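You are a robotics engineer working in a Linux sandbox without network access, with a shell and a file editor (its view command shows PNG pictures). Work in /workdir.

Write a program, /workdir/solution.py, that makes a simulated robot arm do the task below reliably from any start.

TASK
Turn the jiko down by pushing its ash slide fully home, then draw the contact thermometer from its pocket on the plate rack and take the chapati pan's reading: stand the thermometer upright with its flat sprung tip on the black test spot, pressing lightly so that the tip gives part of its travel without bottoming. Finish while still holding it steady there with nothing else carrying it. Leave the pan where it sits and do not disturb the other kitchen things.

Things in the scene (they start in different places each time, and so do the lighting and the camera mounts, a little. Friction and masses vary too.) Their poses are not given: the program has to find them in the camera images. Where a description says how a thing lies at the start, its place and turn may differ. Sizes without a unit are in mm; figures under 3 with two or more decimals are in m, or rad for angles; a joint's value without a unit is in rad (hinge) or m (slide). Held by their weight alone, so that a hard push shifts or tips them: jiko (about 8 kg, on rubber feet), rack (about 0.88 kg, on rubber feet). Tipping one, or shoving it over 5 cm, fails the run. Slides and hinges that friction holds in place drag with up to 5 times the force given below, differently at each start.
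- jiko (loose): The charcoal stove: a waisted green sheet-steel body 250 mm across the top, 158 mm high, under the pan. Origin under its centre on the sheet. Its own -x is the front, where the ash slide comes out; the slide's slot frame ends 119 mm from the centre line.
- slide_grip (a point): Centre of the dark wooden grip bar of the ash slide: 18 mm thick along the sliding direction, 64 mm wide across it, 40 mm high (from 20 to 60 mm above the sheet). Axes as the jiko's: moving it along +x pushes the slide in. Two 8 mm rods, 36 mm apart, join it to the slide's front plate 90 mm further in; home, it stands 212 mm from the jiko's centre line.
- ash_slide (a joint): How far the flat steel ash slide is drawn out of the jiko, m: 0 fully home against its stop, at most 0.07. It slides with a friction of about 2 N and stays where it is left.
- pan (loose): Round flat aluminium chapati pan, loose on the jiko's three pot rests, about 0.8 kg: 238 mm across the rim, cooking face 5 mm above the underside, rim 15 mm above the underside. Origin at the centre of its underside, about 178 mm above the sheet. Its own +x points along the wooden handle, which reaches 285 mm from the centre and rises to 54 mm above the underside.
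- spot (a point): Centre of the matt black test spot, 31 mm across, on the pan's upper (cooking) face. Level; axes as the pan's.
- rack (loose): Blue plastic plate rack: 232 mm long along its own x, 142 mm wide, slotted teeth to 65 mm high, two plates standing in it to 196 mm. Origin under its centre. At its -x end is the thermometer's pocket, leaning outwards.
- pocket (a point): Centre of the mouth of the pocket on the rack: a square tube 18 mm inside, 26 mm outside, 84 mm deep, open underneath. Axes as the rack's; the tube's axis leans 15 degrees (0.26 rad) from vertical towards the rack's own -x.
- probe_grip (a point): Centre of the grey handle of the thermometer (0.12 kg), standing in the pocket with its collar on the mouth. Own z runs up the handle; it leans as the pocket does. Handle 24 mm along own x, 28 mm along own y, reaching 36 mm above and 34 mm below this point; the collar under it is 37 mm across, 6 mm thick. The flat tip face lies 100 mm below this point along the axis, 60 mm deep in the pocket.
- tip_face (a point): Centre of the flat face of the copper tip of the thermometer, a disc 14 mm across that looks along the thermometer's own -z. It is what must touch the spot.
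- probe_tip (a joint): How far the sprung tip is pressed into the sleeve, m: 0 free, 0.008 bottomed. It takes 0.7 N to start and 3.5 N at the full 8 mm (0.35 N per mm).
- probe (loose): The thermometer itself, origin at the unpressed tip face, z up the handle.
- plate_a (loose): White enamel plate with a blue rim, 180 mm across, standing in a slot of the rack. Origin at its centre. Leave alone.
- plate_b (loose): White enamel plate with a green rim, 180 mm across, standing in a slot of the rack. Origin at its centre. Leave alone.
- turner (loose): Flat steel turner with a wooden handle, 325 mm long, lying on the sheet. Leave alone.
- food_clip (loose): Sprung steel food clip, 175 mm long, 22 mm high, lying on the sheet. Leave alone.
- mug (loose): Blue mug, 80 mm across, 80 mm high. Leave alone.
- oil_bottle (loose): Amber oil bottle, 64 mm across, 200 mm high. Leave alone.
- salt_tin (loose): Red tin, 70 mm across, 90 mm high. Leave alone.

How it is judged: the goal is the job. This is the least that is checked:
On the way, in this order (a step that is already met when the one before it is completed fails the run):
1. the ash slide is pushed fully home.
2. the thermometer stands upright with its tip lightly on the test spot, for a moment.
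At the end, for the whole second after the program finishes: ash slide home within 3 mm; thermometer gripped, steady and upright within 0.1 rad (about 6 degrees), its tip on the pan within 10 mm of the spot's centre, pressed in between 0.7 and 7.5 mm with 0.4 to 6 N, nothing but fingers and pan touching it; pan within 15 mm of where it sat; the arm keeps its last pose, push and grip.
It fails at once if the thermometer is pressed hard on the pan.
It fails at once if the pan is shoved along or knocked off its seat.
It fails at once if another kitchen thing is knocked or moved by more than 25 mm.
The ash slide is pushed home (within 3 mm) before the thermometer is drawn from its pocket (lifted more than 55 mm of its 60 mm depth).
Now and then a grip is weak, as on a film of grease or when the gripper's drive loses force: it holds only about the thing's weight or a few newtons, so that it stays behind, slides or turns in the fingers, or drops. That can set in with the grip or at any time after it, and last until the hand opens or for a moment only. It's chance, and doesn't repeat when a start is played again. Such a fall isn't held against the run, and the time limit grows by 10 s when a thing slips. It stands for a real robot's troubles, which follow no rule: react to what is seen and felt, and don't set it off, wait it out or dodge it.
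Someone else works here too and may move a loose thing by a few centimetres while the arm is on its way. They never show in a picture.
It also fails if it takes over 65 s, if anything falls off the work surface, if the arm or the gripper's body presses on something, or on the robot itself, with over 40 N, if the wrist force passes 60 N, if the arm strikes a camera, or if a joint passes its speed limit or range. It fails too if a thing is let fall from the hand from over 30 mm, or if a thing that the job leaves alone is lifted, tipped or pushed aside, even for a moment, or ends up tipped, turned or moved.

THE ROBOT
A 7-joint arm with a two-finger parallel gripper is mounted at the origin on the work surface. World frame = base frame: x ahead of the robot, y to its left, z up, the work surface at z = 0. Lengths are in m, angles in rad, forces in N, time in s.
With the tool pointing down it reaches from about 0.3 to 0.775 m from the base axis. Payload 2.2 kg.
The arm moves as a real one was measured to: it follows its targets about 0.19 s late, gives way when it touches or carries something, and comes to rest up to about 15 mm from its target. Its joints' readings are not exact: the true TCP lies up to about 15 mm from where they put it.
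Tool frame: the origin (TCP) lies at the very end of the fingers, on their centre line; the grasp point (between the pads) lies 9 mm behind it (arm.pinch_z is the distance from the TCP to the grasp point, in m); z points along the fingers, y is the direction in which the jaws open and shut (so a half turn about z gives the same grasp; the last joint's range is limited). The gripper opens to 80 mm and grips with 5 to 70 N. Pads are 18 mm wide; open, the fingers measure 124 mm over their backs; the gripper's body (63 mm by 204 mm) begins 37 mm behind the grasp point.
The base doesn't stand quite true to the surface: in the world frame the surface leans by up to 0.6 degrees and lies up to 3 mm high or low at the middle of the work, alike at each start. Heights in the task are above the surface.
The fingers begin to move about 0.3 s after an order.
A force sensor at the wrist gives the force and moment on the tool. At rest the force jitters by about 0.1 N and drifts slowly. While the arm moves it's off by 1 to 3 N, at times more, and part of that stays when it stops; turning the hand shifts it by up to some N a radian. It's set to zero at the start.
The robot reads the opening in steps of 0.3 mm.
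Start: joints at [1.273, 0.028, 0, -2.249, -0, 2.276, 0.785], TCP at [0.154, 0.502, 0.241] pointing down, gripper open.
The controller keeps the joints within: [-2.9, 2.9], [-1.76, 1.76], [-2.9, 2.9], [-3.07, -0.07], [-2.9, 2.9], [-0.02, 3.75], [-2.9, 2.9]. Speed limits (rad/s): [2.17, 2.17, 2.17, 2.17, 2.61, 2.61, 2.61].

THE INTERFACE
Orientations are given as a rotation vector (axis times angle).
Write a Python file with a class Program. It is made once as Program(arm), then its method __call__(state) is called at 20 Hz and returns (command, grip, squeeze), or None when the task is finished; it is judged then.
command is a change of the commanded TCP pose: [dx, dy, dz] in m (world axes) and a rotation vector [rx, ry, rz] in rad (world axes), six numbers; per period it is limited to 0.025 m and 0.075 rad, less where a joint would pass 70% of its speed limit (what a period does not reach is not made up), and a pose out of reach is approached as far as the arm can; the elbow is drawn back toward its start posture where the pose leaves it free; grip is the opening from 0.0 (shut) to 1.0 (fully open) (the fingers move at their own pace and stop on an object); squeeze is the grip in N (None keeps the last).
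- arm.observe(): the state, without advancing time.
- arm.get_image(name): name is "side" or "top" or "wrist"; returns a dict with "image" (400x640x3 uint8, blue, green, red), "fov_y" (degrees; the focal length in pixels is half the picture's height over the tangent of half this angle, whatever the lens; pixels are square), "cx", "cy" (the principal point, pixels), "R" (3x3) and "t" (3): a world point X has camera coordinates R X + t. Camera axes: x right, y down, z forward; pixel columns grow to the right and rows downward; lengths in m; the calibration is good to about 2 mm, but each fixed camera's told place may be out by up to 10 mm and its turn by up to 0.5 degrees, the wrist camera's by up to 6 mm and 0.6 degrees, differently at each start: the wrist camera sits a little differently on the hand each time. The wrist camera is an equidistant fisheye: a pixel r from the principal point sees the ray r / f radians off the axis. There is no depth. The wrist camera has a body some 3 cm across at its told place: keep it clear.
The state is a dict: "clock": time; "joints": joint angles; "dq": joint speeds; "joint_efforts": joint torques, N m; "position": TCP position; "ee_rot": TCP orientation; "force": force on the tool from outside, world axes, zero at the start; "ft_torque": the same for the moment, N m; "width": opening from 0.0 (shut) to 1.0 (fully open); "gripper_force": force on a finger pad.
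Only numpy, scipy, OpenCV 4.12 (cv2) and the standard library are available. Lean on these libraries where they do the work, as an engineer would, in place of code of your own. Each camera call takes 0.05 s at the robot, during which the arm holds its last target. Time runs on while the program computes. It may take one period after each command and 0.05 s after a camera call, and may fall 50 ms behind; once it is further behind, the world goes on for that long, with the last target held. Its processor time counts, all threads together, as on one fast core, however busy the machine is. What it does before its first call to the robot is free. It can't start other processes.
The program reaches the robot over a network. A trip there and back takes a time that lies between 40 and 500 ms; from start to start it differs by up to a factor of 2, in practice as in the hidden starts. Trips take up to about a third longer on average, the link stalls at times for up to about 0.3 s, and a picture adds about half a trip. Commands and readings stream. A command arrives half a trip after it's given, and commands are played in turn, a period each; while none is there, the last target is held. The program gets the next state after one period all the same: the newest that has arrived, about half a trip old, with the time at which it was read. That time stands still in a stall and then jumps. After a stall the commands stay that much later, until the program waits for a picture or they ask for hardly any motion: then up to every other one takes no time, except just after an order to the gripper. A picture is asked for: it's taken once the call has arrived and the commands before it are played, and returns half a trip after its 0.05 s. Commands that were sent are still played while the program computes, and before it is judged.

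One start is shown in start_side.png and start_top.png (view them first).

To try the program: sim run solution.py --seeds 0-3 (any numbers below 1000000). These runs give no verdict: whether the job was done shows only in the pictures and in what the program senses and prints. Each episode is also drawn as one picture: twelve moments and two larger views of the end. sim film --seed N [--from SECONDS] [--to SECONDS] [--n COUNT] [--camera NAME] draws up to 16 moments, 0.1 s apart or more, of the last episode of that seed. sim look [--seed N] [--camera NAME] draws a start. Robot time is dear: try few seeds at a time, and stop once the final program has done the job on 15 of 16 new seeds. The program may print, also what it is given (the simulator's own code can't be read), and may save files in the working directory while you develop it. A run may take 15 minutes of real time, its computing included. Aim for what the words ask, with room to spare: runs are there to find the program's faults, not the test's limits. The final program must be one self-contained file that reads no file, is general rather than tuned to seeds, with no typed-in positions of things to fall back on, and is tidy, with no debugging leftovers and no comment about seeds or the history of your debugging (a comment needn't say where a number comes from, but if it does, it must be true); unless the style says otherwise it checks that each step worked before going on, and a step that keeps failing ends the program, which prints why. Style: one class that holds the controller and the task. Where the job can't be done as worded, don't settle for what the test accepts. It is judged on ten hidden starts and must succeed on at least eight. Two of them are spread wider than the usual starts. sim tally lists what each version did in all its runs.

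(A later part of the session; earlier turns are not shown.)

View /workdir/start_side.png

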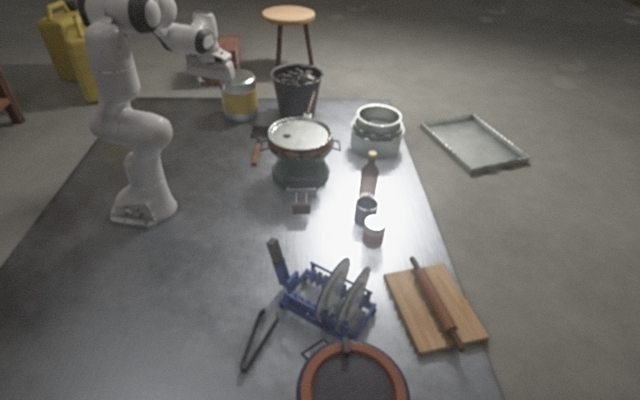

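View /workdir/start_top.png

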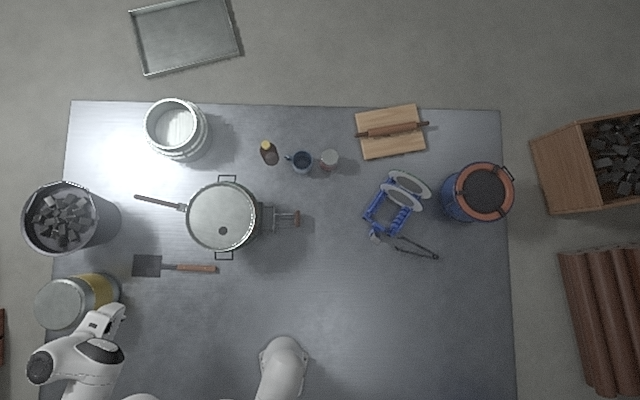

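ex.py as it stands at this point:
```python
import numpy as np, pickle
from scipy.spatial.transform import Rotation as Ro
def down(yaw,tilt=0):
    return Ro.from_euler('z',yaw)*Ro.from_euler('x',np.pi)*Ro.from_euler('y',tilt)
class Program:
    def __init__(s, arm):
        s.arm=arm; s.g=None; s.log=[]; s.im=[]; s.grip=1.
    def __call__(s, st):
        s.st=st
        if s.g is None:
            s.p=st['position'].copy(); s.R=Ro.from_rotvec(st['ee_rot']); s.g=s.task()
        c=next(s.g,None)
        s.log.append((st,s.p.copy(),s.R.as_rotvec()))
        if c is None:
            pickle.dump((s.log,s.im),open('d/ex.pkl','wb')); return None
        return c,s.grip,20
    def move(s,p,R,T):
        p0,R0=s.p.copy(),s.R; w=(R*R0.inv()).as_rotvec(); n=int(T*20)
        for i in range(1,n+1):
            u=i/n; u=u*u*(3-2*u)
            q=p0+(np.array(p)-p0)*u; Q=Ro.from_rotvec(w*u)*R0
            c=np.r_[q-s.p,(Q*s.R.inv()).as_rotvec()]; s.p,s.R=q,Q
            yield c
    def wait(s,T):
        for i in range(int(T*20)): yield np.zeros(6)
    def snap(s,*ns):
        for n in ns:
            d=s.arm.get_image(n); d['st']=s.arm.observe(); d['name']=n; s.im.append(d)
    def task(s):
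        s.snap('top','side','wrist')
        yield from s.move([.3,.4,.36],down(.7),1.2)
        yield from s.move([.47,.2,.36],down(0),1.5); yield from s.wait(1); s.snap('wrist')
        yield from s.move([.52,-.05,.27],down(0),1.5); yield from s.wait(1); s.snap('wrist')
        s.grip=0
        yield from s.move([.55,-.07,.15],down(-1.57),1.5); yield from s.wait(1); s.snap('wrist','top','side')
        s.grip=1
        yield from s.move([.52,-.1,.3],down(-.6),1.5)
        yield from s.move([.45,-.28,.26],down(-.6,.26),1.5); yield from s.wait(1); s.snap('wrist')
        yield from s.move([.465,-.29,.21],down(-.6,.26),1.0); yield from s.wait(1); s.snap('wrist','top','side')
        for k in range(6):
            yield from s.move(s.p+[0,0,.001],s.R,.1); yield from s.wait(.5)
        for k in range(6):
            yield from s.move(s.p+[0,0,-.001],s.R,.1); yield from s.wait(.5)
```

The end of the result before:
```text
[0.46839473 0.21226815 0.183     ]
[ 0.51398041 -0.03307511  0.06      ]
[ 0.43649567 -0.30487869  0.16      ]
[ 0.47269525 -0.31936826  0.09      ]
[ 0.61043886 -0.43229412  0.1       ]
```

```bash
cd /workdir; sed -i 's/\[.55,-.07,.15\]/[.515,-.06,.17]/; s/\[.45,-.28,.26\]/[.41,-.29,.27]/; s/\[.465,-.29,.21\]/[.423,-.298,.22]/' ex.py; sim run ex.py --seeds 0; python3 -c "
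import pickle,numpy as np,cv2
np.set_printoptions(precision=2,suppress=True,linewidth=150)
log,im=pickle.load(open('d/ex.pkl','rb'))
I=[d['image'] for d in im if d['name']=='wrist'][1:]+[im[-1]['image']]
cv2.imwrite('m.png',cv2.resize(np.vstack([np.hstack(I[k:k+2]) for k in (0,2,4)]),None,fx=1.5,fy=1.5,interpolation=cv2.INTER_CUBIC))
from scipy.spatial.transform import Rotation as Ro
for i,(st,p,r) in enumerate(log):
    if i%4==0: print(i,round(st['clock'],2),p*1000,(st['position']-p)*1000,(Ro.from_rotvec(st['ee_rot'])*Ro.from_rotvec(r).inv()).as_rotvec()*100,st['force'],round(st['width'],2))
for d in im:
    if d['name']=='wrist':
        R=Ro.from_rotvec(d['st']['ee_rot']).as_matrix(); print(R.T@(-d['R'].T@d['t']-d['st']['position'])*1000,Ro.from_matrix(d['R']@R).as_rotvec()*100)
"
```

View /workdir/m.png

```text
seed 0: ran (25.3 s)
  peaks (forces smoothed over 0.04 s; joint_speed as a share of its limit): {'wrist_N': 1.05, 'joint_speed': 0.55}
seed 0 drawn, picture: /workdir/pics/film_2_0.png
1 run
0 0.0 [155.6  501.51 242.59] [-0.73  0.52 -0.6 ] [ 0.   -0.    0.29] [0. 0. 0.] 1.0
4 0.66 [171.13 490.59 255.22] [-16.22  11.42 -13.23] [ 0.02 -0.01  6.4 ] [-0.24  0.04  0.03] 1.0
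8 0.86 [200.78 469.75 279.33] [-39.27  30.41 -36.06] [ 0.26 -0.15 16.43] [-0.51 -0.48 -0.5 ] 1.0
12 1.06 [236.48 444.65 308.35] [-53.17  44.78 -53.53] [ 0.53 -0.27 23.42] [-0.68  0.99 -0.71] 1.0
16 1.26 [270.16 420.98 335.74] [-53.41  45.72 -54.83] [ 0.6   0.09 24.38] [-0.21  0.23 -0.25] 1.0
20 1.46 [293.76 404.38 354.93] [-40.96  35.61 -42.11] [ 1.28  0.51 19.77] [ 0.64 -0.46 -0.5 ] 1.0
24 1.66 [300.55 399.35 360.  ] [-17.64  17.23 -20.37] [ 1.8   0.56 10.44] [ 1.28 -0.44  0.66] 1.0
28 1.86 [312.59 385.19 360.  ] [-12.51  18.39  -5.17] [2.17 0.45 8.3 ] [ 1.28 -1.17  0.37] 1.0
32 2.06 [336.72 356.8  360.  ] [-30.87  42.22  -3.34] [ 2.07  0.3  14.98] [ 0.13  0.35 -0.13] 1.0
36 2.25 [368.1  319.88 360.  ] [-46.2   65.09  -3.41] [ 1.53  0.1  21.61] [0.1  0.41 0.35] 1.0
40 2.46 [401.9  280.12 360.  ] [-47.67  72.21  -2.58] [ 1.31 -0.01 24.16] [ 0.57  0.05 -0.45] 1.0
44 2.66 [433.28 243.2  360.  ] [-44.72  68.28  -2.12] [ 1.38 -0.17 23.79] [ 0.94 -0.45 -0.07] 1.0
48 2.85 [457.41 214.81 360.  ] [-39.3   55.8   -2.62] [ 1.49 -0.12 20.71] [ 1.38 -1.57  0.43] 1.0
52 3.06 [469.45 200.65 360.  ] [-27.09  30.11  -2.29] [ 1.87 -0.12 13.24] [ 1.46 -1.36  0.46] 1.0
56 3.26 [470. 200. 360.] [-10.     5.59  -0.75] [ 1.88 -0.57  5.2 ] [ 1.65 -1.4   0.21] 1.0
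60 3.46 [470. 200. 360.] [-1.71 -3.24 -1.47] [ 1.49 -0.67  2.03] [ 1.03 -1.21  0.2 ] 1.0
64 3.66 [470. 200. 360.] [-1.08 -1.96 -2.11] [ 1.11 -0.71  1.68] [ 0.81 -1.07 -0.39] 1.0
68 3.86 [470. 200. 360.] [-1.25 -1.3  -1.92] [ 0.87 -0.85  1.69] [ 0.8  -1.08 -0.1 ] 1.0
72 4.06 [470. 200. 360.] [-1.01 -1.9  -1.66] [ 0.67 -0.99  1.55] [ 0.85 -0.9   0.12] 1.0
76 4.45 [471.4  193.   357.48] [-2.2  4.6  0.9] [ 0.29 -1.16  1.42] [ 0.91 -0.8  -0.3 ] 1.0
80 4.65 [476.9  165.52 347.59] [-7.24 31.   10.61] [ 0.2  -1.15  1.19] [ 0.82 -0.46 -0.15] 1.0
84 4.84 [485.24 123.81 332.57] [-11.35  61.14  23.25] [-0.06 -0.74 -0.28] [ 0.86 -0.22  0.43] 1.0
88 5.04 [495.  75. 315.] [-14.78  77.19  30.53] [-0.44  0.89 -0.95] [ 0.79 -0.99 -0.11] 1.0
92 5.25 [504.76  26.19 297.43] [-14.5   77.11  31.19] [ 0.08  1.25 -1.41] [ 0.93 -2.37  0.29] 1.0
96 5.44 [513.1  -15.52 282.41] [-14.23  70.32  29.07] [ 0.34  1.16 -1.55] [ 0.7  -1.21  0.24] 1.0
100 5.65 [518.6  -43.   272.52] [-11.57  48.5   21.86] [-0.09  0.98 -1.37] [ 0.51 -1.4   0.31] 1.0
104 5.85 [520. -50. 270.] [-8.   18.54 10.18] [-0.96  1.01 -0.99] [ 1.31 -1.87 -0.43] 1.0
108 6.05 [520. -50. 270.] [-6.59 -1.03  1.01] [-1.47  1.31 -0.75] [ 0.92 -1.74 -0.33] 1.0
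112 6.25 [520. -50. 270.] [-6.01 -2.99 -0.19] [-1.54  1.39 -0.53] [ 0.76 -1.09 -0.11] 1.0
116 6.44 [520. -50. 270.] [-5.33 -1.06  0.46] [-1.57  1.24 -0.19] [ 0.98 -0.8  -0.19] 1.0
120 6.64 [520. -50. 270.] [-5.31 -1.14  0.57] [-1.6   1.22 -0.23] [ 1.14 -1.11  0.1 ] 1.0
124 6.84 [519.98 -50.03 269.67] [-5.31 -1.36  0.97] [-1.62  1.22  0.2 ] [ 0.87 -0.84 -0.12] 1.0
128 7.22 [519.63 -50.74 262.59] [-4.96 -0.75  8.15] [-1.56  1.29 11.25] [ 0.83 -0.89 -0.1 ] 1.0
132 7.42 [518.92 -52.16 248.4 ] [-3.88 -0.18 21.12] [-1.06  1.34 30.59] [ 0.49 -1.    0.15] 0.99
136 7.62 [518.   -54.01 229.94] [-0.76 -0.33 31.99] [-0.95  1.28 44.58] [ 1.09 -1.28  0.17] 0.77
140 7.82 [517.   -55.99 210.06] [ 0.66  0.19 35.13] [-0.93  1.39 51.42] [ 1.23 -1.16 -0.03] 0.52
144 8.02 [516.08 -57.84 191.6 ] [ 0.51  0.27 33.28] [-0.88  1.53 51.58] [ 0.54 -2.48 -0.11] 0.28
148 8.22 [515.37 -59.26 177.41] [-0.08 -0.24 27.6 ] [-0.83  1.58 44.34] [-0.13 -1.89  0.23] 0.03
152 8.42 [515.02 -59.97 170.33] [-0.83 -1.09 17.47] [-0.87  1.64 29.26] [-0.09 -2.55  0.07] 0.01
156 8.62 [515. -60. 170.] [-1.42 -2.04  5.86] [-0.97  1.74 11.75] [-0.1  -3.37 -0.56] 0.01
160 8.81 [515. -60. 170.] [-1.45 -2.33  1.63] [-1.    1.88  5.25] [ 0.03 -2.53 -0.29] 0.01
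164 9.01 [515. -60. 170.] [-1.41 -2.42  1.45] [-0.87  1.84  3.89] [-0.2  -2.52  0.13] 0.01
168 9.22 [515. -60. 170.] [-1.38 -2.35  1.34] [-0.72  1.81  3.59] [-0.3  -2.82  0.13] 0.01
172 9.41 [515. -60. 170.] [-1.35 -2.16  1.24] [-0.59  1.8   3.49] [-0.29 -2.49  0.17] 0.01
176 10.12 [515.14 -61.12 173.64] [-1.46 -0.83 -2.55] [-0.38  1.76  0.64] [ 0.04 -2.82  0.14] 0.01
180 10.32 [515.69 -65.52 187.93] [ -1.98   3.84 -16.86] [-0.43  1.74 -9.98] [-0.24 -2.97  0.07] 0.01
184 10.52 [516.52 -72.19 209.62] [ -1.54   9.91 -36.2 ] [ -0.37   1.22 -21.59] [-0.23 -2.37 -0.61] 0.12
188 10.72 [517.5 -80.  235. ] [  1.51  12.47 -47.59] [ -0.    -0.35 -28.46] [ 0.09 -2.72  0.53] 0.36
192 10.92 [518.48 -87.81 260.38] [  2.36  12.87 -48.42] [  0.54  -0.54 -30.64] [ 0.97 -2.77 -0.42] 0.61
196 11.12 [519.31 -94.48 282.07] [  2.6   11.78 -42.51] [  0.93  -0.74 -28.14] [-0.12 -2.95 -0.27] 0.86
200 11.32 [519.86 -98.88 296.36] [  2.74   8.85 -31.68] [  1.02  -0.97 -21.  ] [ 0.24 -2.72  0.08] 1.0
204 11.52 [ 519.64 -100.62  299.9 ] [  3.65   4.86 -15.81] [ 1.05 -1.18 -9.63] [ 0.71 -2.18 -0.17] 1.0
208 11.72 [ 511.85 -114.07  297.78] [12.09 15.3  -3.4 ] [ 2.03  0.06 -2.  ] [ 0.95 -2.16  0.39] 1.0
212 11.92 [ 496.24 -141.04  293.52] [26.89 37.25  1.86] [ 3.54  3.07 -0.07] [ 1.84 -1.34  0.31] 1.0
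216 12.12 [ 475.93 -176.11  287.98] [38.6  53.04  5.48] [4.92 7.1  0.22] [ 1.62 -1.39  0.24] 1.0
220 12.32 [ 454.07 -213.89  282.02] [44.36 56.73  6.57] [5.47 8.31 0.03] [ 1.42 -1.35 -0.19] 1.0
224 12.51 [ 433.76 -248.96  276.48] [43.67 54.11  6.34] [ 5.51  8.29 -0.14] [ 0.62 -0.73 -0.33] 1.0
228 12.72 [ 418.15 -275.93  272.22] [35.11 41.67  4.65] [ 4.68  6.85 -0.19] [ 0.34 -2.37 -0.2 ] 1.0
232 12.91 [ 410.36 -289.38  270.1 ] [23.15 24.67  2.01] [ 3.37  4.83 -0.13] [ 0.55 -2.39 -0.15] 1.0
236 13.12 [ 410. -290.  270.] [ 8.51  3.23 -1.51] [1.33 2.65 0.12] [ 0.09 -2.03  0.3 ] 1.0
240 13.32 [ 410. -290.  270.] [ 3.38 -3.29 -2.7 ] [0.59 2.17 0.38] [ 0.67 -2.47  0.14] 1.0
244 13.51 [ 410. -290.  270.] [ 3.69 -2.86 -2.34] [0.38 2.17 0.65] [ 0.59 -1.68  0.33] 1.0
248 13.71 [ 410. -290.  270.] [ 3.96 -2.49 -2.1 ] [0.15 2.28 0.82] [ 0.73 -1.97  0.36] 1.0
252 13.92 [ 410. -290.  270.] [ 3.59 -2.86 -2.  ] [-0.08  2.42  0.9 ] [ 0.49 -1.83  0.24] 1.0
256 14.28 [ 410.79 -290.49  266.96] [ 2.4  -2.72  1.17] [-0.41  2.62  1.03] [ 0.56 -1.67  0.28] 1.0
260 14.48 [ 413.66 -292.25  255.91] [-0.5  -0.91 12.03] [-0.45  2.53  1.04] [ 0.68 -1.75  0.46] 1.0
264 14.68 [ 417.47 -294.6   241.26] [-4.63  2.3  23.64] [-0.54  1.92  1.13] [ 0.63 -1.56  0.5 ] 1.0
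268 14.88 [ 420.97 -296.75  227.81] [-6.83  4.12 26.84] [-0.6   1.49  1.2 ] [ 0.56 -2.22  0.12] 1.0
272 15.08 [ 422.91 -297.94  220.36] [-5.46  3.54 19.34] [-0.55  1.49  1.24] [ 0.46 -1.36  0.46] 1.0
276 15.28 [ 423. -298.  220.] [-3.14  2.24  6.2 ] [-0.43  1.7   1.26] [ 1.06 -1.75  0.01] 1.0
280 15.48 [ 423. -298.  220.] [-2.57  1.84  0.27] [-0.3   1.94  1.25] [ 0.49 -1.78  0.16] 1.0
284 15.68 [ 423. -298.  220.] [-2.56  1.74  0.15] [-0.31  1.92  1.24] [ 0.98 -1.98  0.37] 1.0
288 15.88 [ 423. -298.  220.] [-2.57  1.7   0.18] [-0.31  1.91  1.23] [ 0.97 -1.97  0.15] 1.0
292 16.08 [ 423. -298.  220.] [-2.56  1.71  0.2 ] [-0.31  1.91  1.23] [ 0.79 -2.07  0.18] 1.0
296 16.79 [ 423. -298.  221.] [-2.6   1.64 -0.77] [-0.33  1.91  1.23] [ 0.74 -1.97 -0.01] 1.0
300 16.99 [ 423. -298.  221.] [-2.57  1.68 -0.76] [-0.33  1.91  1.23] [ 0.82 -1.94  0.31] 1.0
304 17.19 [ 423. -298.  221.] [-2.55  1.7  -0.75] [-0.34  1.91  1.23] [ 0.87 -1.87  0.39] 1.0
308 17.39 [ 423. -298.  222.] [-2.57  1.67 -1.74] [-0.34  1.91  1.23] [ 1.06 -2.04  0.37] 1.0
312 17.59 [ 423. -298.  222.] [-2.57  1.65 -1.72] [-0.35  1.92  1.22] [ 0.91 -1.66  0.19] 1.0
316 17.79 [ 423. -298.  222.] [-2.54  1.63 -1.67] [-0.36  1.91  1.22] [ 0.7  -1.83  0.07] 1.0
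320 17.99 [ 423. -298.  223.] [-2.54  1.63 -2.67] [-0.36  1.91  1.22] [ 0.86 -1.77  0.26] 1.0
324 18.19 [ 423. -298.  223.] [-2.39  1.51 -2.46] [-0.39  1.88  1.22] [ 0.64 -2.02  0.21] 1.0
328 18.39 [ 423. -298.  223.] [-2.13  1.31 -2.11] [-0.44  1.82  1.22] [ 0.76 -2.12  0.24] 1.0
332 18.59 [ 423. -298.  224.] [-2.12  1.3  -3.09] [-0.44  1.82  1.22] [ 0.71 -1.96  0.34] 1.0
336 18.79 [ 423. -298.  224.] [-1.97  1.2  -2.9 ] [-0.47  1.78  1.22] [ 0.87 -2.03  0.19] 1.0
340 18.99 [ 423. -298.  224.] [-1.71  1.   -2.57] [-0.52  1.72  1.21] [ 0.84 -2.18  0.12] 1.0
344 19.18 [ 423. -298.  225.] [-1.7   0.99 -3.54] [-0.52  1.72  1.22] [ 0.82 -2.22  0.33] 1.0
348 19.38 [ 423. -298.  225.] [-1.57  0.9  -3.37] [-0.54  1.69  1.21] [ 0.75 -1.92  0.15] 1.0
352 19.58 [ 423. -298.  225.] [-1.3   0.7  -3.02] [-0.59  1.63  1.21] [ 1.04 -1.9   0.11] 1.0
356 19.79 [ 423. -298.  226.] [-1.28  0.69 -4.  ] [-0.59  1.63  1.21] [ 0.85 -1.76  0.27] 1.0
360 19.99 [ 423. -298.  226.] [-1.13  0.57 -3.8 ] [-0.62  1.59  1.21] [ 1.2  -1.85  0.29] 1.0
364 20.19 [ 423. -298.  226.] [-0.87  0.39 -3.46] [-0.67  1.53  1.21] [ 1.13 -1.8   0.38] 1.0
368 20.39 [ 423. -298.  225.] [-0.86  0.38 -2.44] [-0.67  1.53  1.21] [ 0.98 -1.85  0.45] 1.0
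372 20.58 [ 423. -298.  225.] [-0.85  0.38 -2.44] [-0.67  1.53  1.21] [ 0.94 -1.61  0.29] 1.0
376 20.79 [ 423. -298.  225.] [-0.85  0.38 -2.44] [-0.66  1.52  1.21] [ 1.01 -1.88  0.17] 1.0
380 20.99 [ 423. -298.  224.] [-0.86  0.38 -1.44] [-0.66  1.52  1.21] [ 0.95 -1.67  0.25] 1.0
384 21.18 [ 423. -298.  224.] [-0.85  0.38 -1.44] [-0.66  1.52  1.21] [ 0.92 -1.5   0.27] 1.0
388 21.39 [ 423. -298.  224.] [-0.85  0.38 -1.44] [-0.66  1.52  1.21] [ 0.96 -1.8   0.39] 1.0
392 21.59 [ 423. -298.  223.] [-0.85  0.38 -0.44] [-0.66  1.52  1.21] [ 1.01 -1.9   0.19] 1.0
396 21.79 [ 423. -298.  223.] [-0.85  0.38 -0.44] [-0.66  1.52  1.21] [ 1.03 -1.63  0.25] 1.0
400 21.99 [ 423. -298.  223.] [-0.85  0.38 -0.43] [-0.66  1.52  1.21] [ 1.11 -1.81  0.31] 1.0
404 22.15 [ 423. -298.  222.] [-0.85  0.38  0.56] [-0.66  1.52  1.22] [ 0.77 -1.59  0.21] 1.0
408 22.39 [ 423. -298.  222.] [-0.85  0.38  0.57] [-0.66  1.52  1.22] [ 0.99 -1.92  0.23] 1.0
412 22.58 [ 423. -298.  222.] [-0.85  0.38  0.57] [-0.65  1.52  1.22] [ 1.05 -1.61  0.25] 1.0
416 22.78 [ 423. -298.  221.] [-0.85  0.39  1.57] [-0.65  1.52  1.22] [ 1.09 -1.75  0.17] 1.0
420 22.99 [ 423. -298.  221.] [-0.86  0.38  1.57] [-0.65  1.52  1.22] [ 1.05 -1.57  0.27] 1.0
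424 23.19 [ 423. -298.  221.] [-0.85  0.38  1.57] [-0.65  1.51  1.22] [ 1.   -1.8   0.53] 1.0
428 23.39 [ 423. -298.  220.] [-0.85  0.38  2.57] [-0.65  1.51  1.22] [ 0.9  -1.62  0.08] 1.0
432 23.59 [ 423. -298.  220.] [-0.86  0.38  2.55] [-0.65  1.52  1.22] [ 1.2  -1.75  0.43] 1.0
436 23.79 [ 423. -298.  220.] [-0.89  0.41  2.33] [-0.62  1.55  1.22] [ 0.83 -1.76  0.31] 1.0
[ 81.67  -1.11 -92.  ] [  30.12   30.13 -154.88]
[ 81.66  -1.13 -91.98] [  30.07   30.23 -154.83]
[ 81.66  -1.1  -91.97] [  30.12   30.14 -154.87]
[ 81.67  -1.13 -92.06] [  30.09   30.09 -154.86]
[ 81.69  -1.09 -91.96] [  30.05   30.21 -154.92]
[ 81.66  -1.12 -91.99] [  30.12   30.13 -154.88]
```

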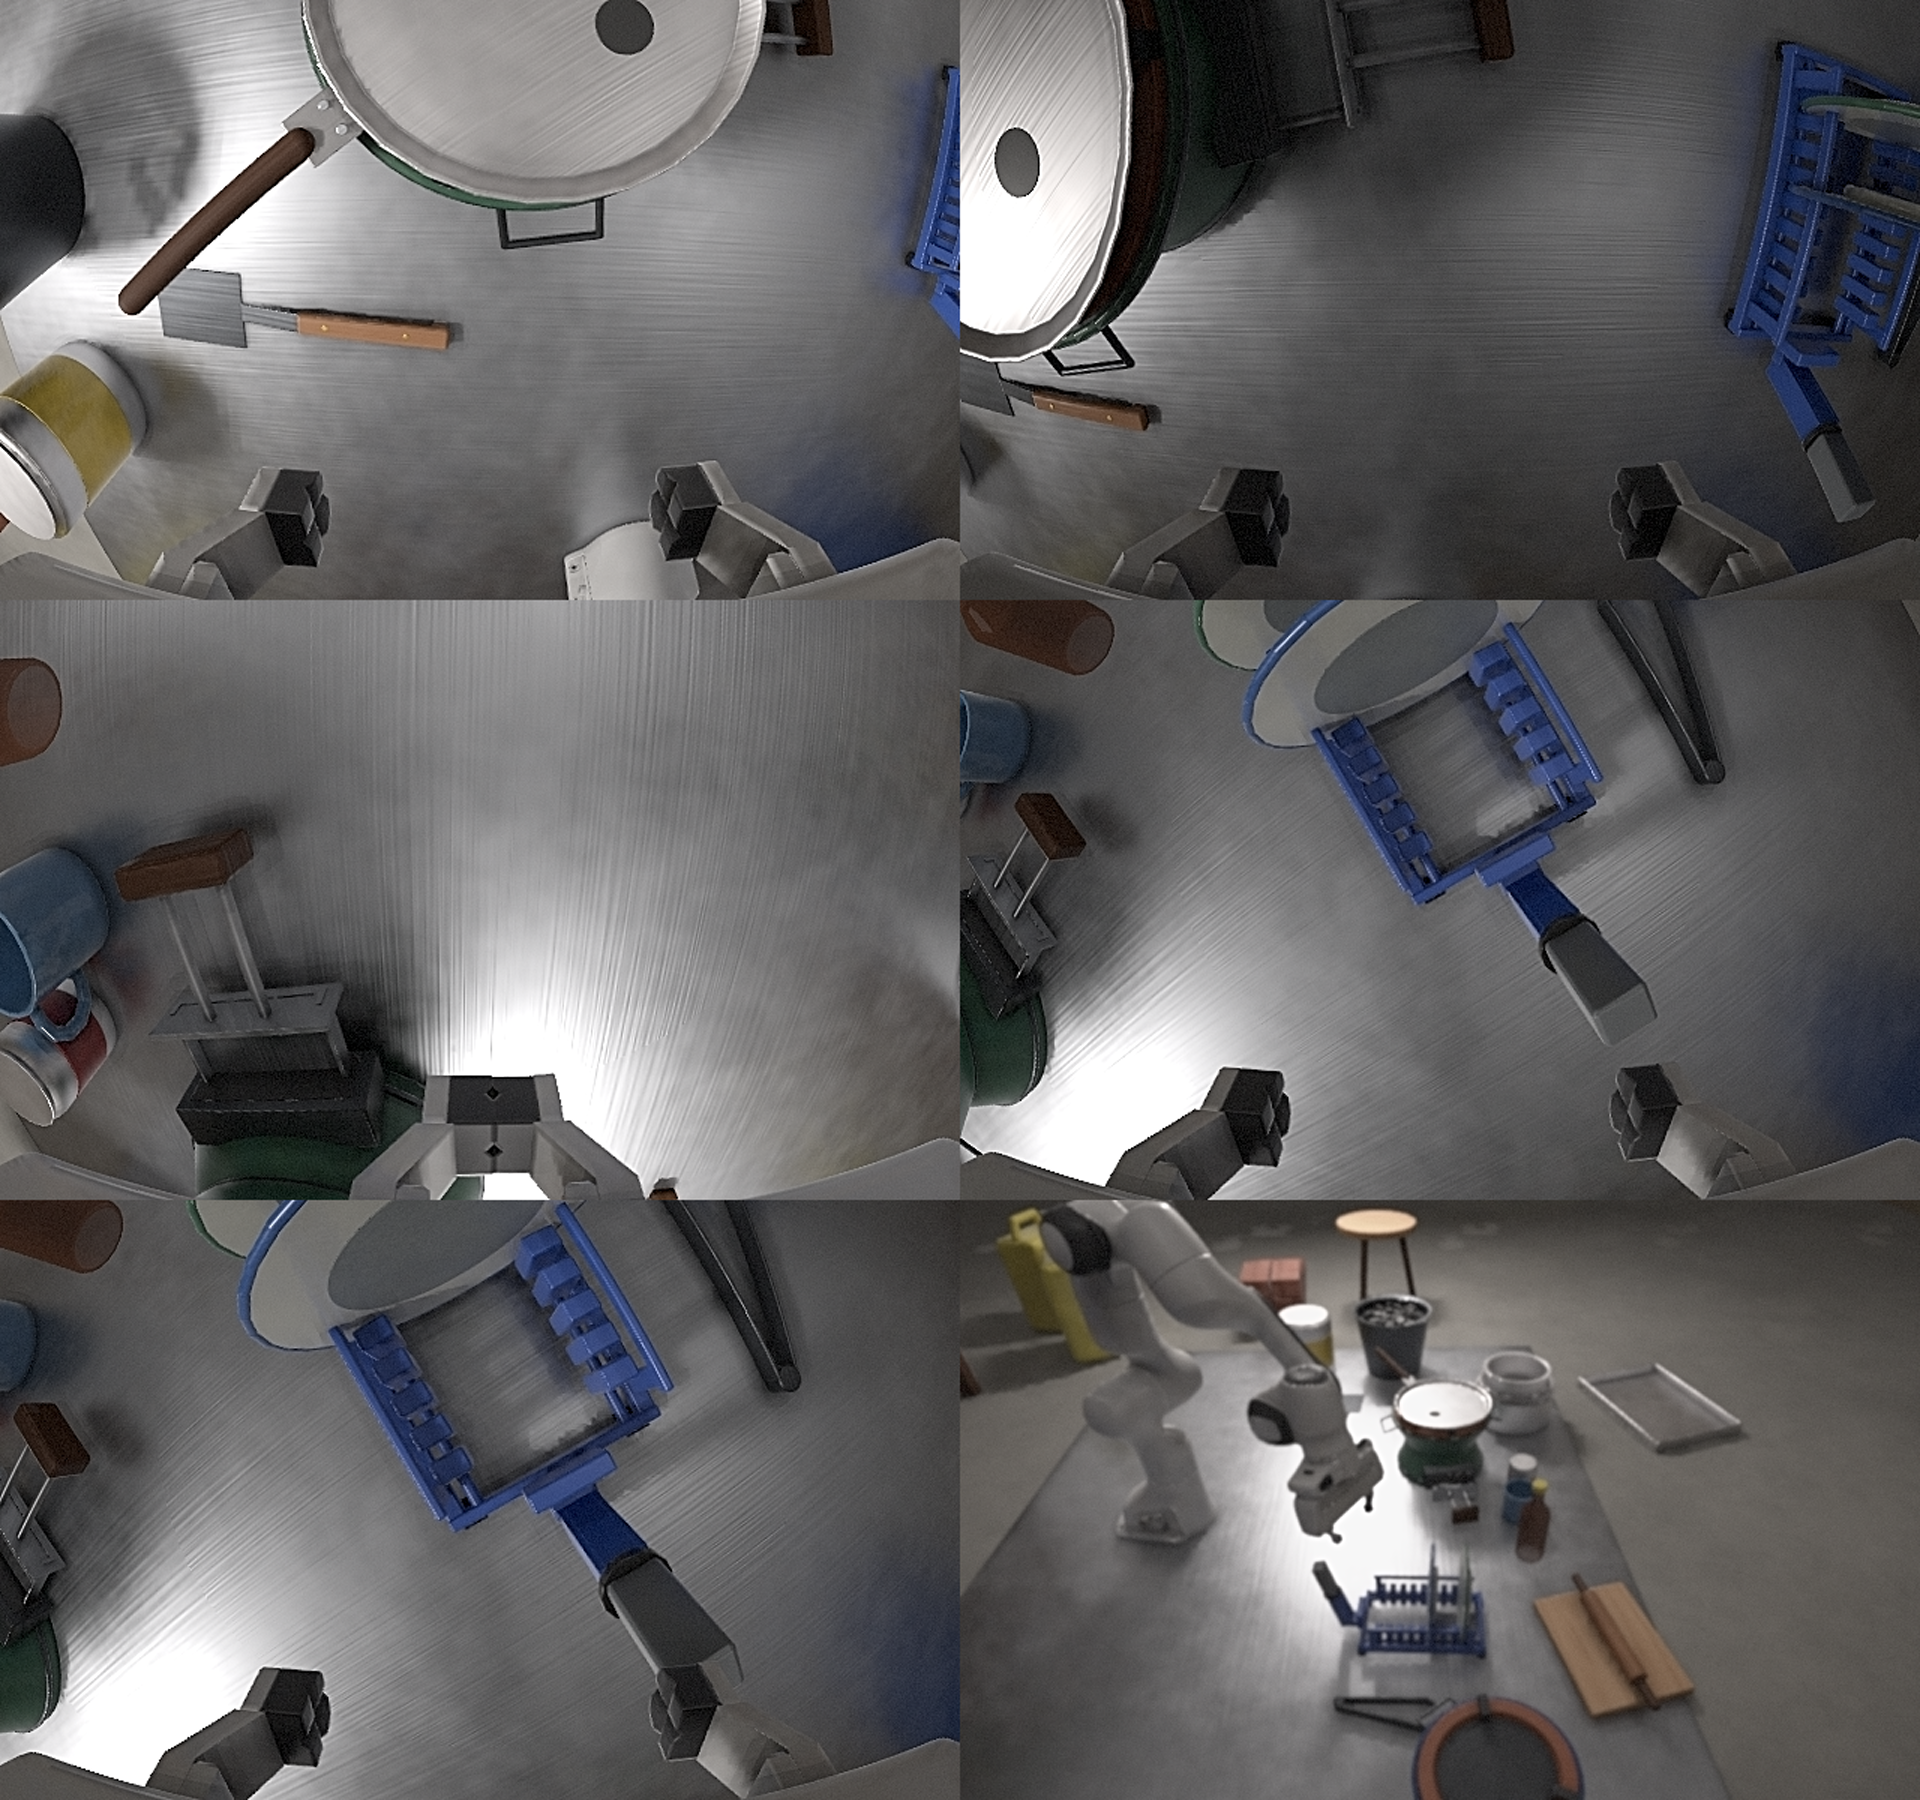

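```bash
cd /workdir; cat > u.py <<'E'
import pickle,numpy as np,cv2
from scipy.spatial.transform import Rotation as Ro
np.set_printoptions(precision=3,suppress=True,linewidth=170)
def proj(d,X):
    P=np.asarray(X)@d['R'].T+d['t']; f=200/np.tan(np.radians(d['fov_y'])/2)
    if d['name']=='wrist':
        r=np.hypot(P[...,0],P[...,1])+1e-12; k=np.arctan2(r,P[...,2])/r
    else: k=1/P[...,2]
    return P[...,:2]*(f*k)[...,None]+[d['cx'],d['cy']]
def ray(d,uv):
    f=200/np.tan(np.radians(d['fov_y'])/2); q=(np.array(uv,float)-[d['cx'],d['cy']])/f
    if d['name']=='wrist':
        r=np.linalg.norm(q); v=np.r_[q*np.sin(r)/r,np.cos(r)]
    else: v=np.r_[q,1]/np.linalg.norm(np.r_[q,1])
    return -d['R'].T@d['t'],d['R'].T@v
def onz(d,uv,z):
    c,v=ray(d,uv); return c+v*(z-c[2])/v[2]
def tri(obs):
    A=0;b=0
    for d,uv in obs:
        c,v=ray(d,uv);M=np.eye(3)-np.outer(v,v);A=A+M;b=b+M@c
    return np.linalg.solve(A,b)
def gam(I,g=.65): return (255*(I/255.)**g).astype(np.uint8)
def zoom(I,x0,y0,x1,y1,k): return cv2.resize(I[y0:y1,x0:x1],None,fx=k,fy=k,interpolation=cv2.INTER_CUBIC)
E
python3 -c "
from u import *
log,im=pickle.load(open('d/ex.pkl','rb'))
print([d['name'] for d in im])
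cv2.imwrite('m.png',np.vstack([zoom(gam(im[9]['image']),170,0,560,340,4),zoom(gam(im[11]['image']),330,210,525,320,8)]))
cv2.imwrite('m2.png',np.vstack([zoom(gam(im[5]['image']),230,300,430,400,6),zoom(gam(im[9]['image']),100,300,300,400,6),zoom(gam(im[3]['image']),100,300,300,400,6)]))
print(onz(im[0],[0,0],0))
cv2.imwrite('m3.png',zoom(im[0]['image'],140,90,480,300,4))
"
```

View /workdir/m.png

View /workdir/m2.png

View /workdir/m3.png

```text
['top', 'side', 'wrist', 'wrist', 'wrist', 'wrist', 'top', 'side', 'wrist', 'wrist', 'top', 'side']
[1.462 1.236 0.   ]
```

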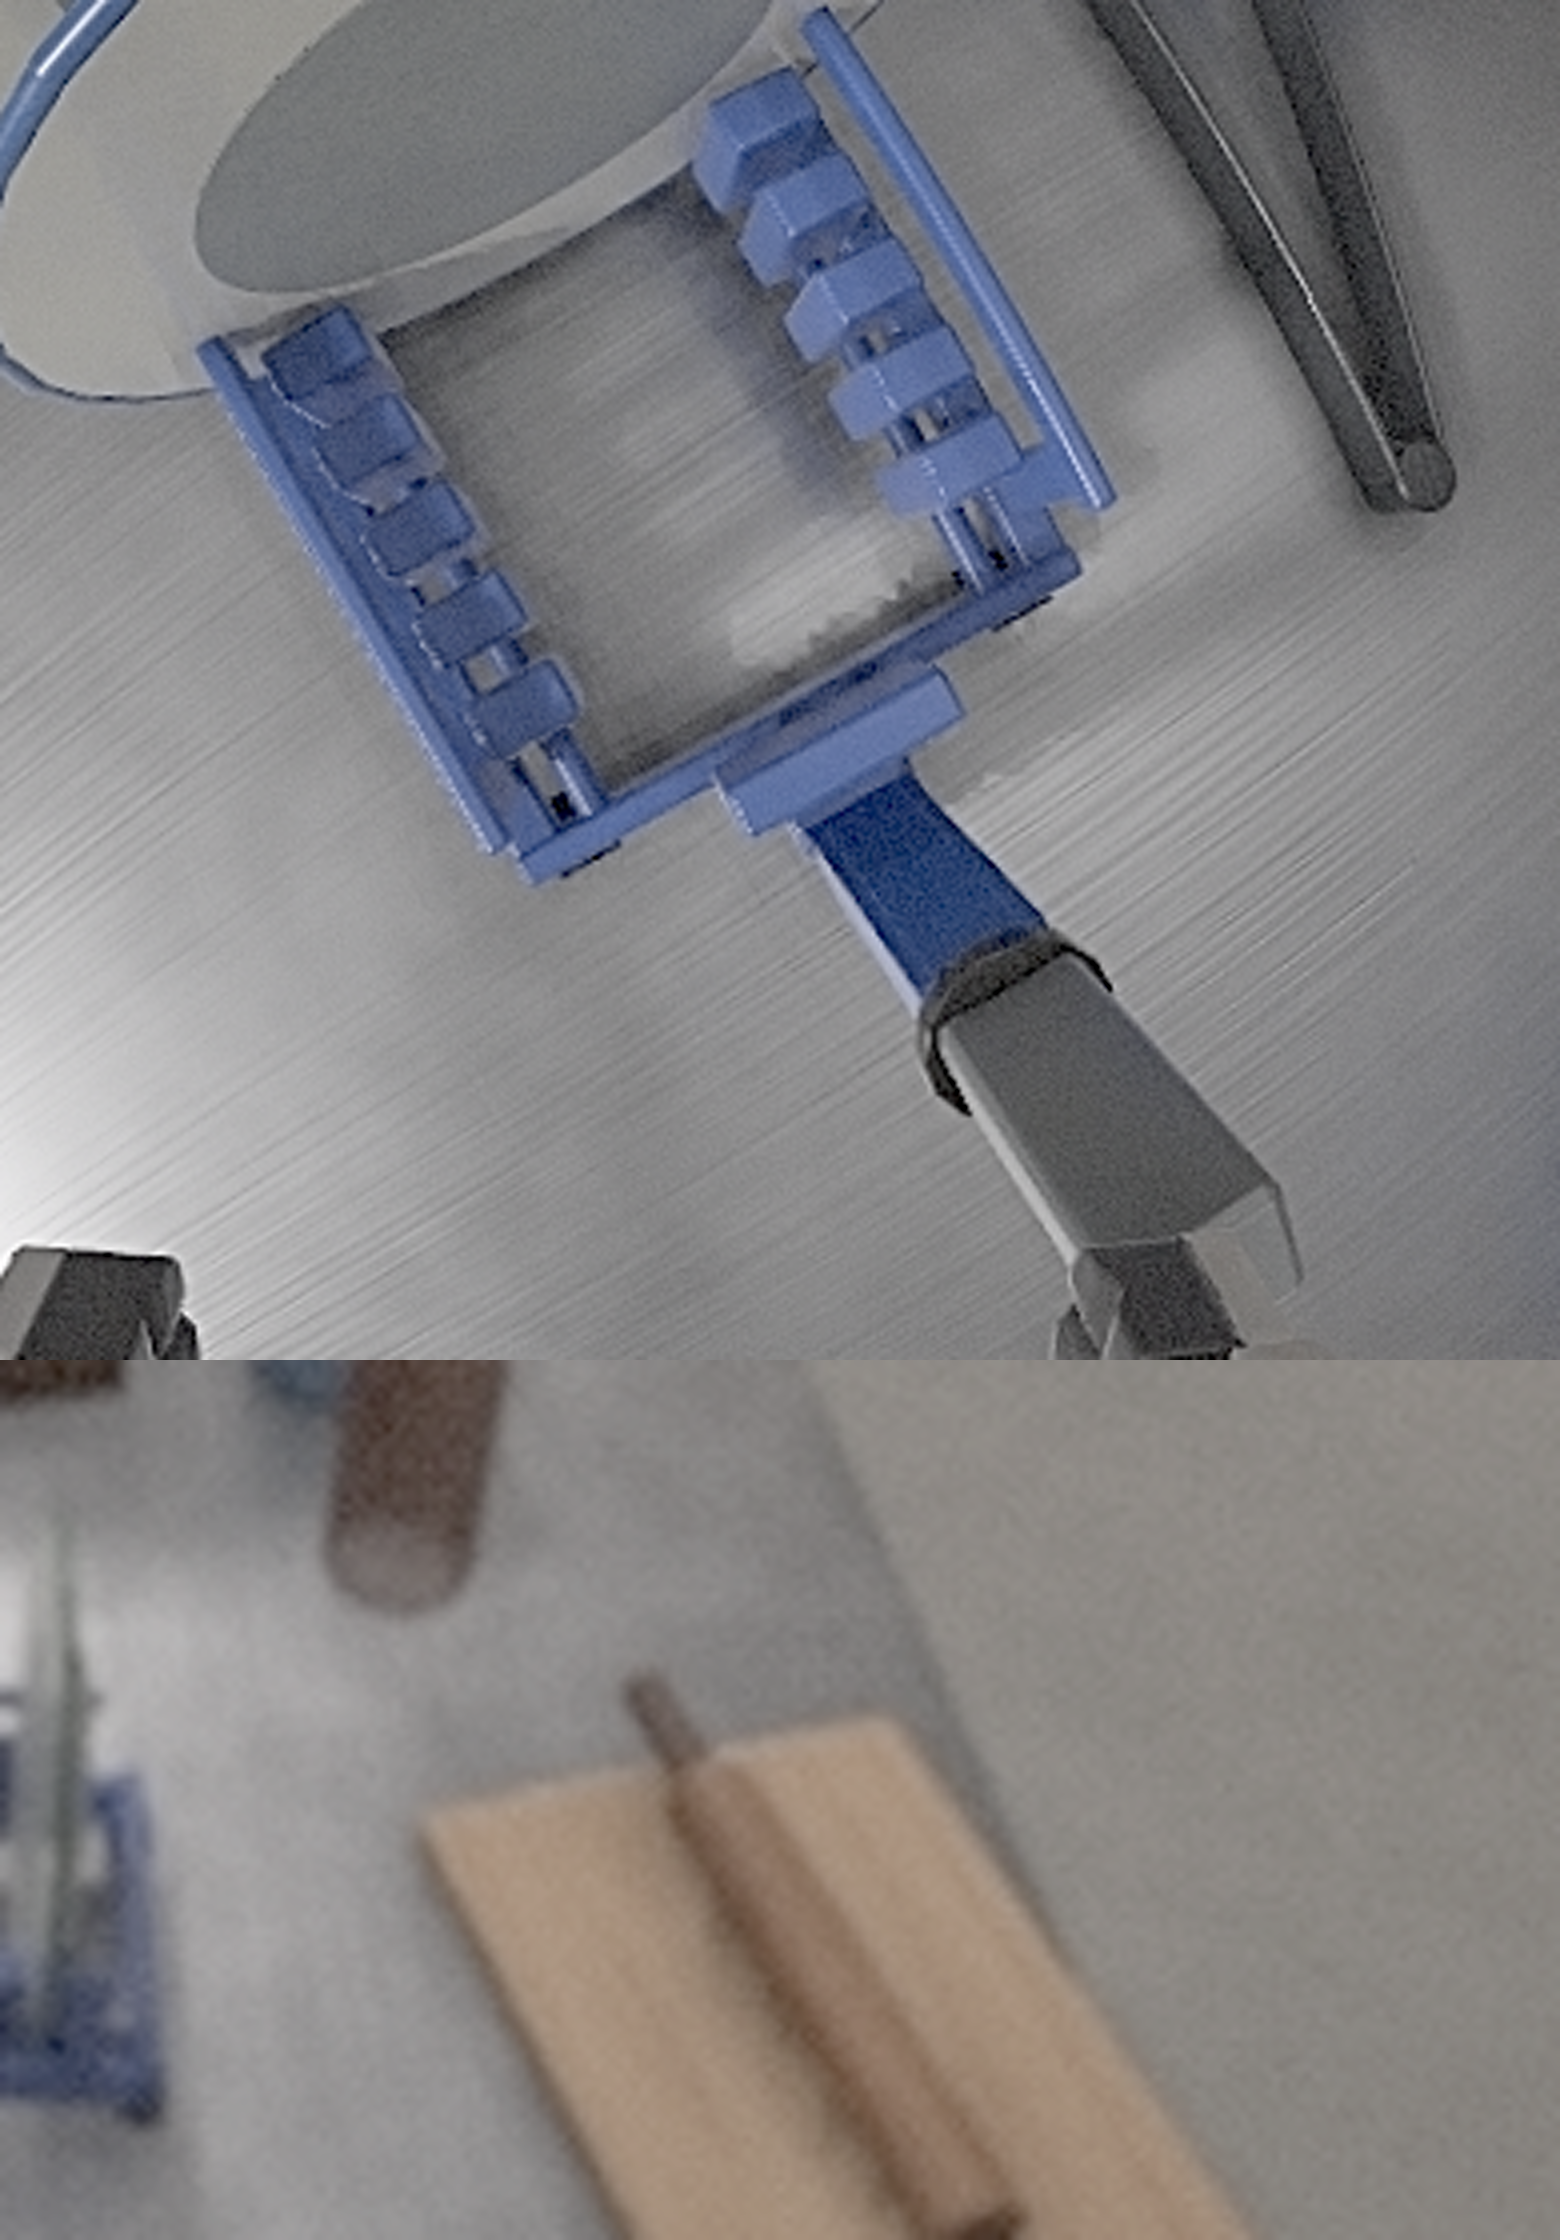

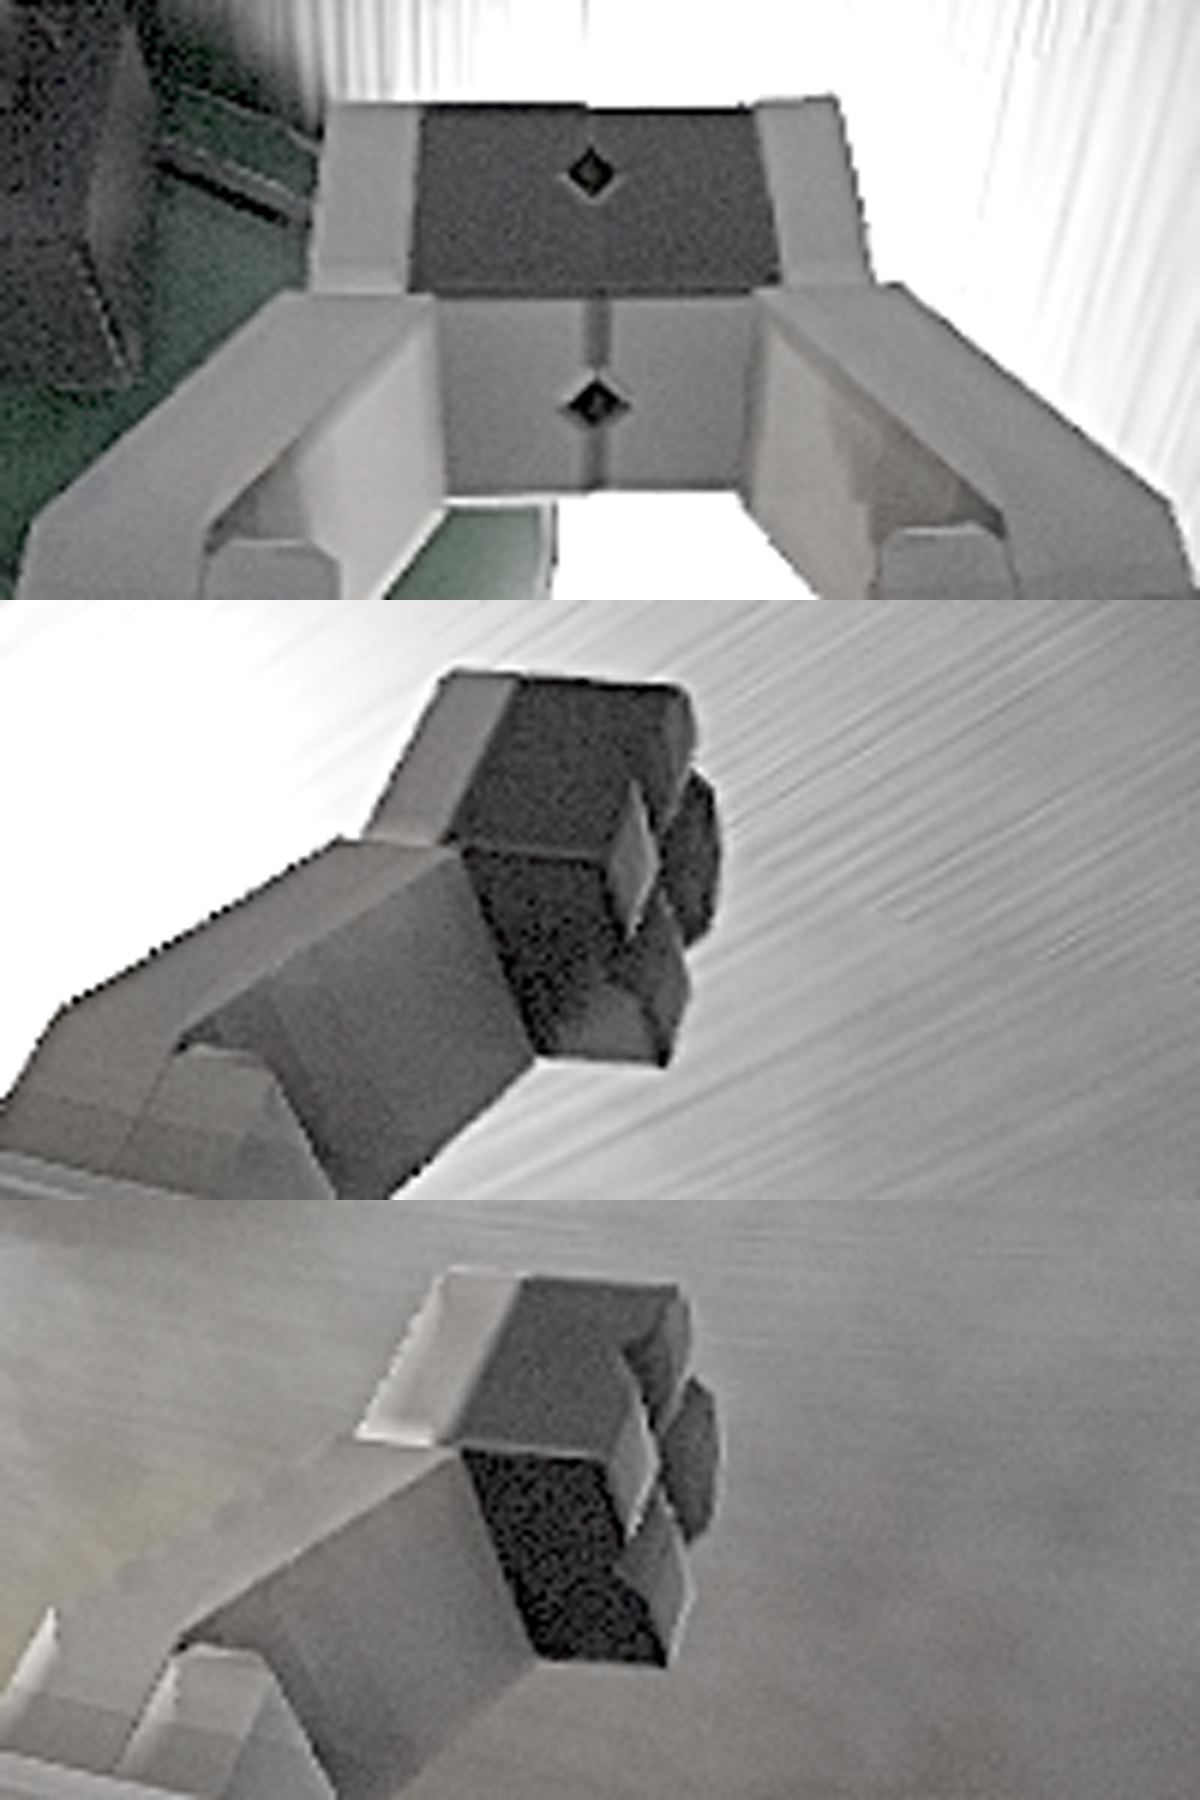

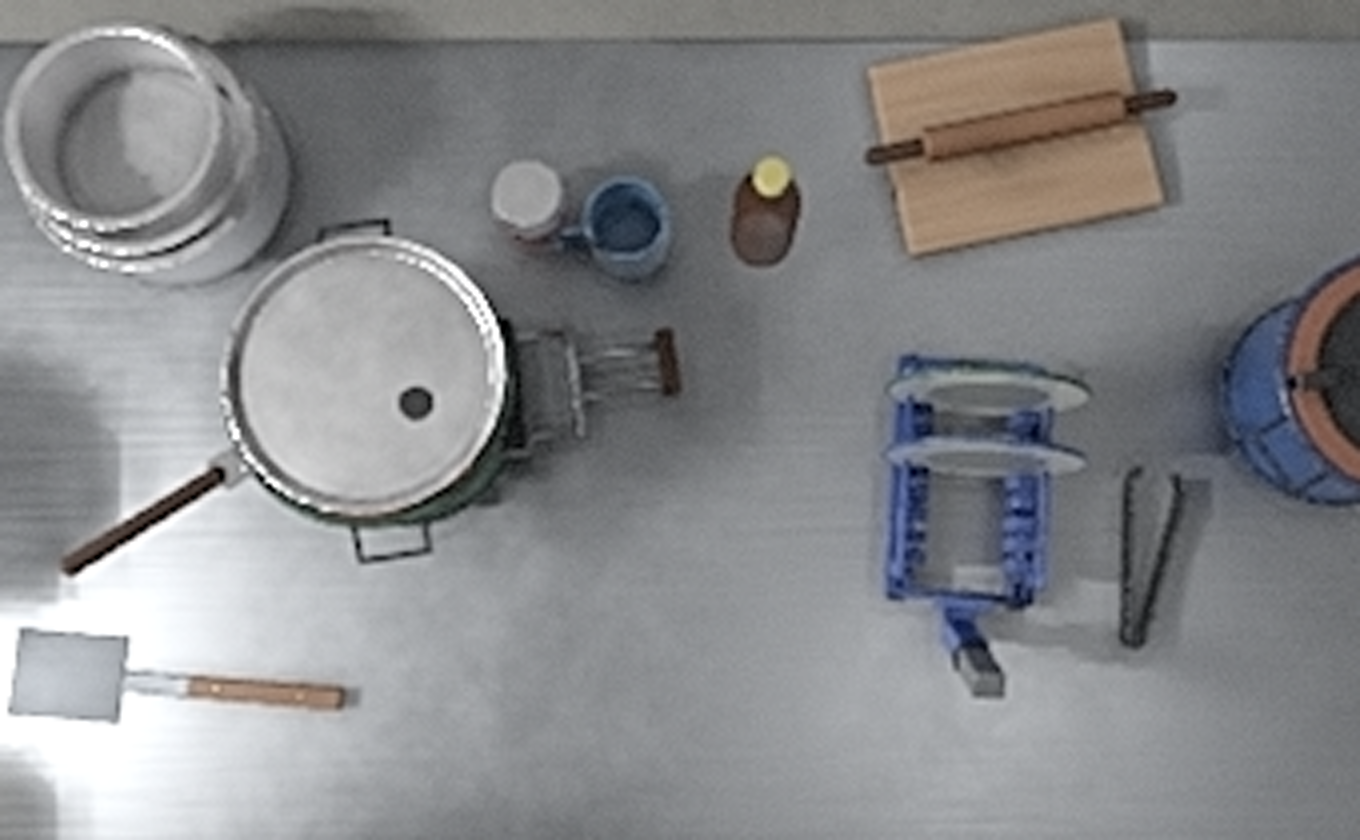

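```bash
cd /workdir; python3 -c "
from u import *
log,im=pickle.load(open('d/ex.pkl','rb'))
print('handle top',tri([(im[0],(140+987/4,90+682/4)),(im[1],(1322/1.5-640,(1568-1200)/1.5))]))
print('collar',tri([(im[0],(140+968/4,90+652/4)),(im[1],(1335/1.5-640,(1597-1200)/1.5))]))
print(onz(im[0],(140+415/4,90+403/4),.183),onz(im[0],(140+365/4,90+378/4),.19),onz(im[0],(140+668/4,90+362/4),.06))
print(onz(im[3],(624/1.5,27/1.5),.183))
for uv in [(328.2,328.3),(329.1,367.2)]:
  d=im[5];c,v=ray(d,uv);R=Ro.from_rotvec(d['st']['ee_rot']).as_matrix();c=R.T@(c-d['st']['position']);v=R.T@v
  print((c+v*(.0088-c[0])/v[0])*1e3,(c+v*(-.0176-c[2])/v[2])*1e3)
"
```

```text
handle top [ 0.359 -0.342  0.164]
collar [ 0.378 -0.343  0.087]
[0.601 0.142 0.183] [0.622 0.183 0.19 ] [ 0.657 -0.072  0.06 ]
[0.6   0.127 0.183]
[  8.8     1.507 -14.495] [ 11.717   1.402 -17.6  ]
[  8.8     1.451 -30.383] [ -6.303   1.985 -17.6  ]
```

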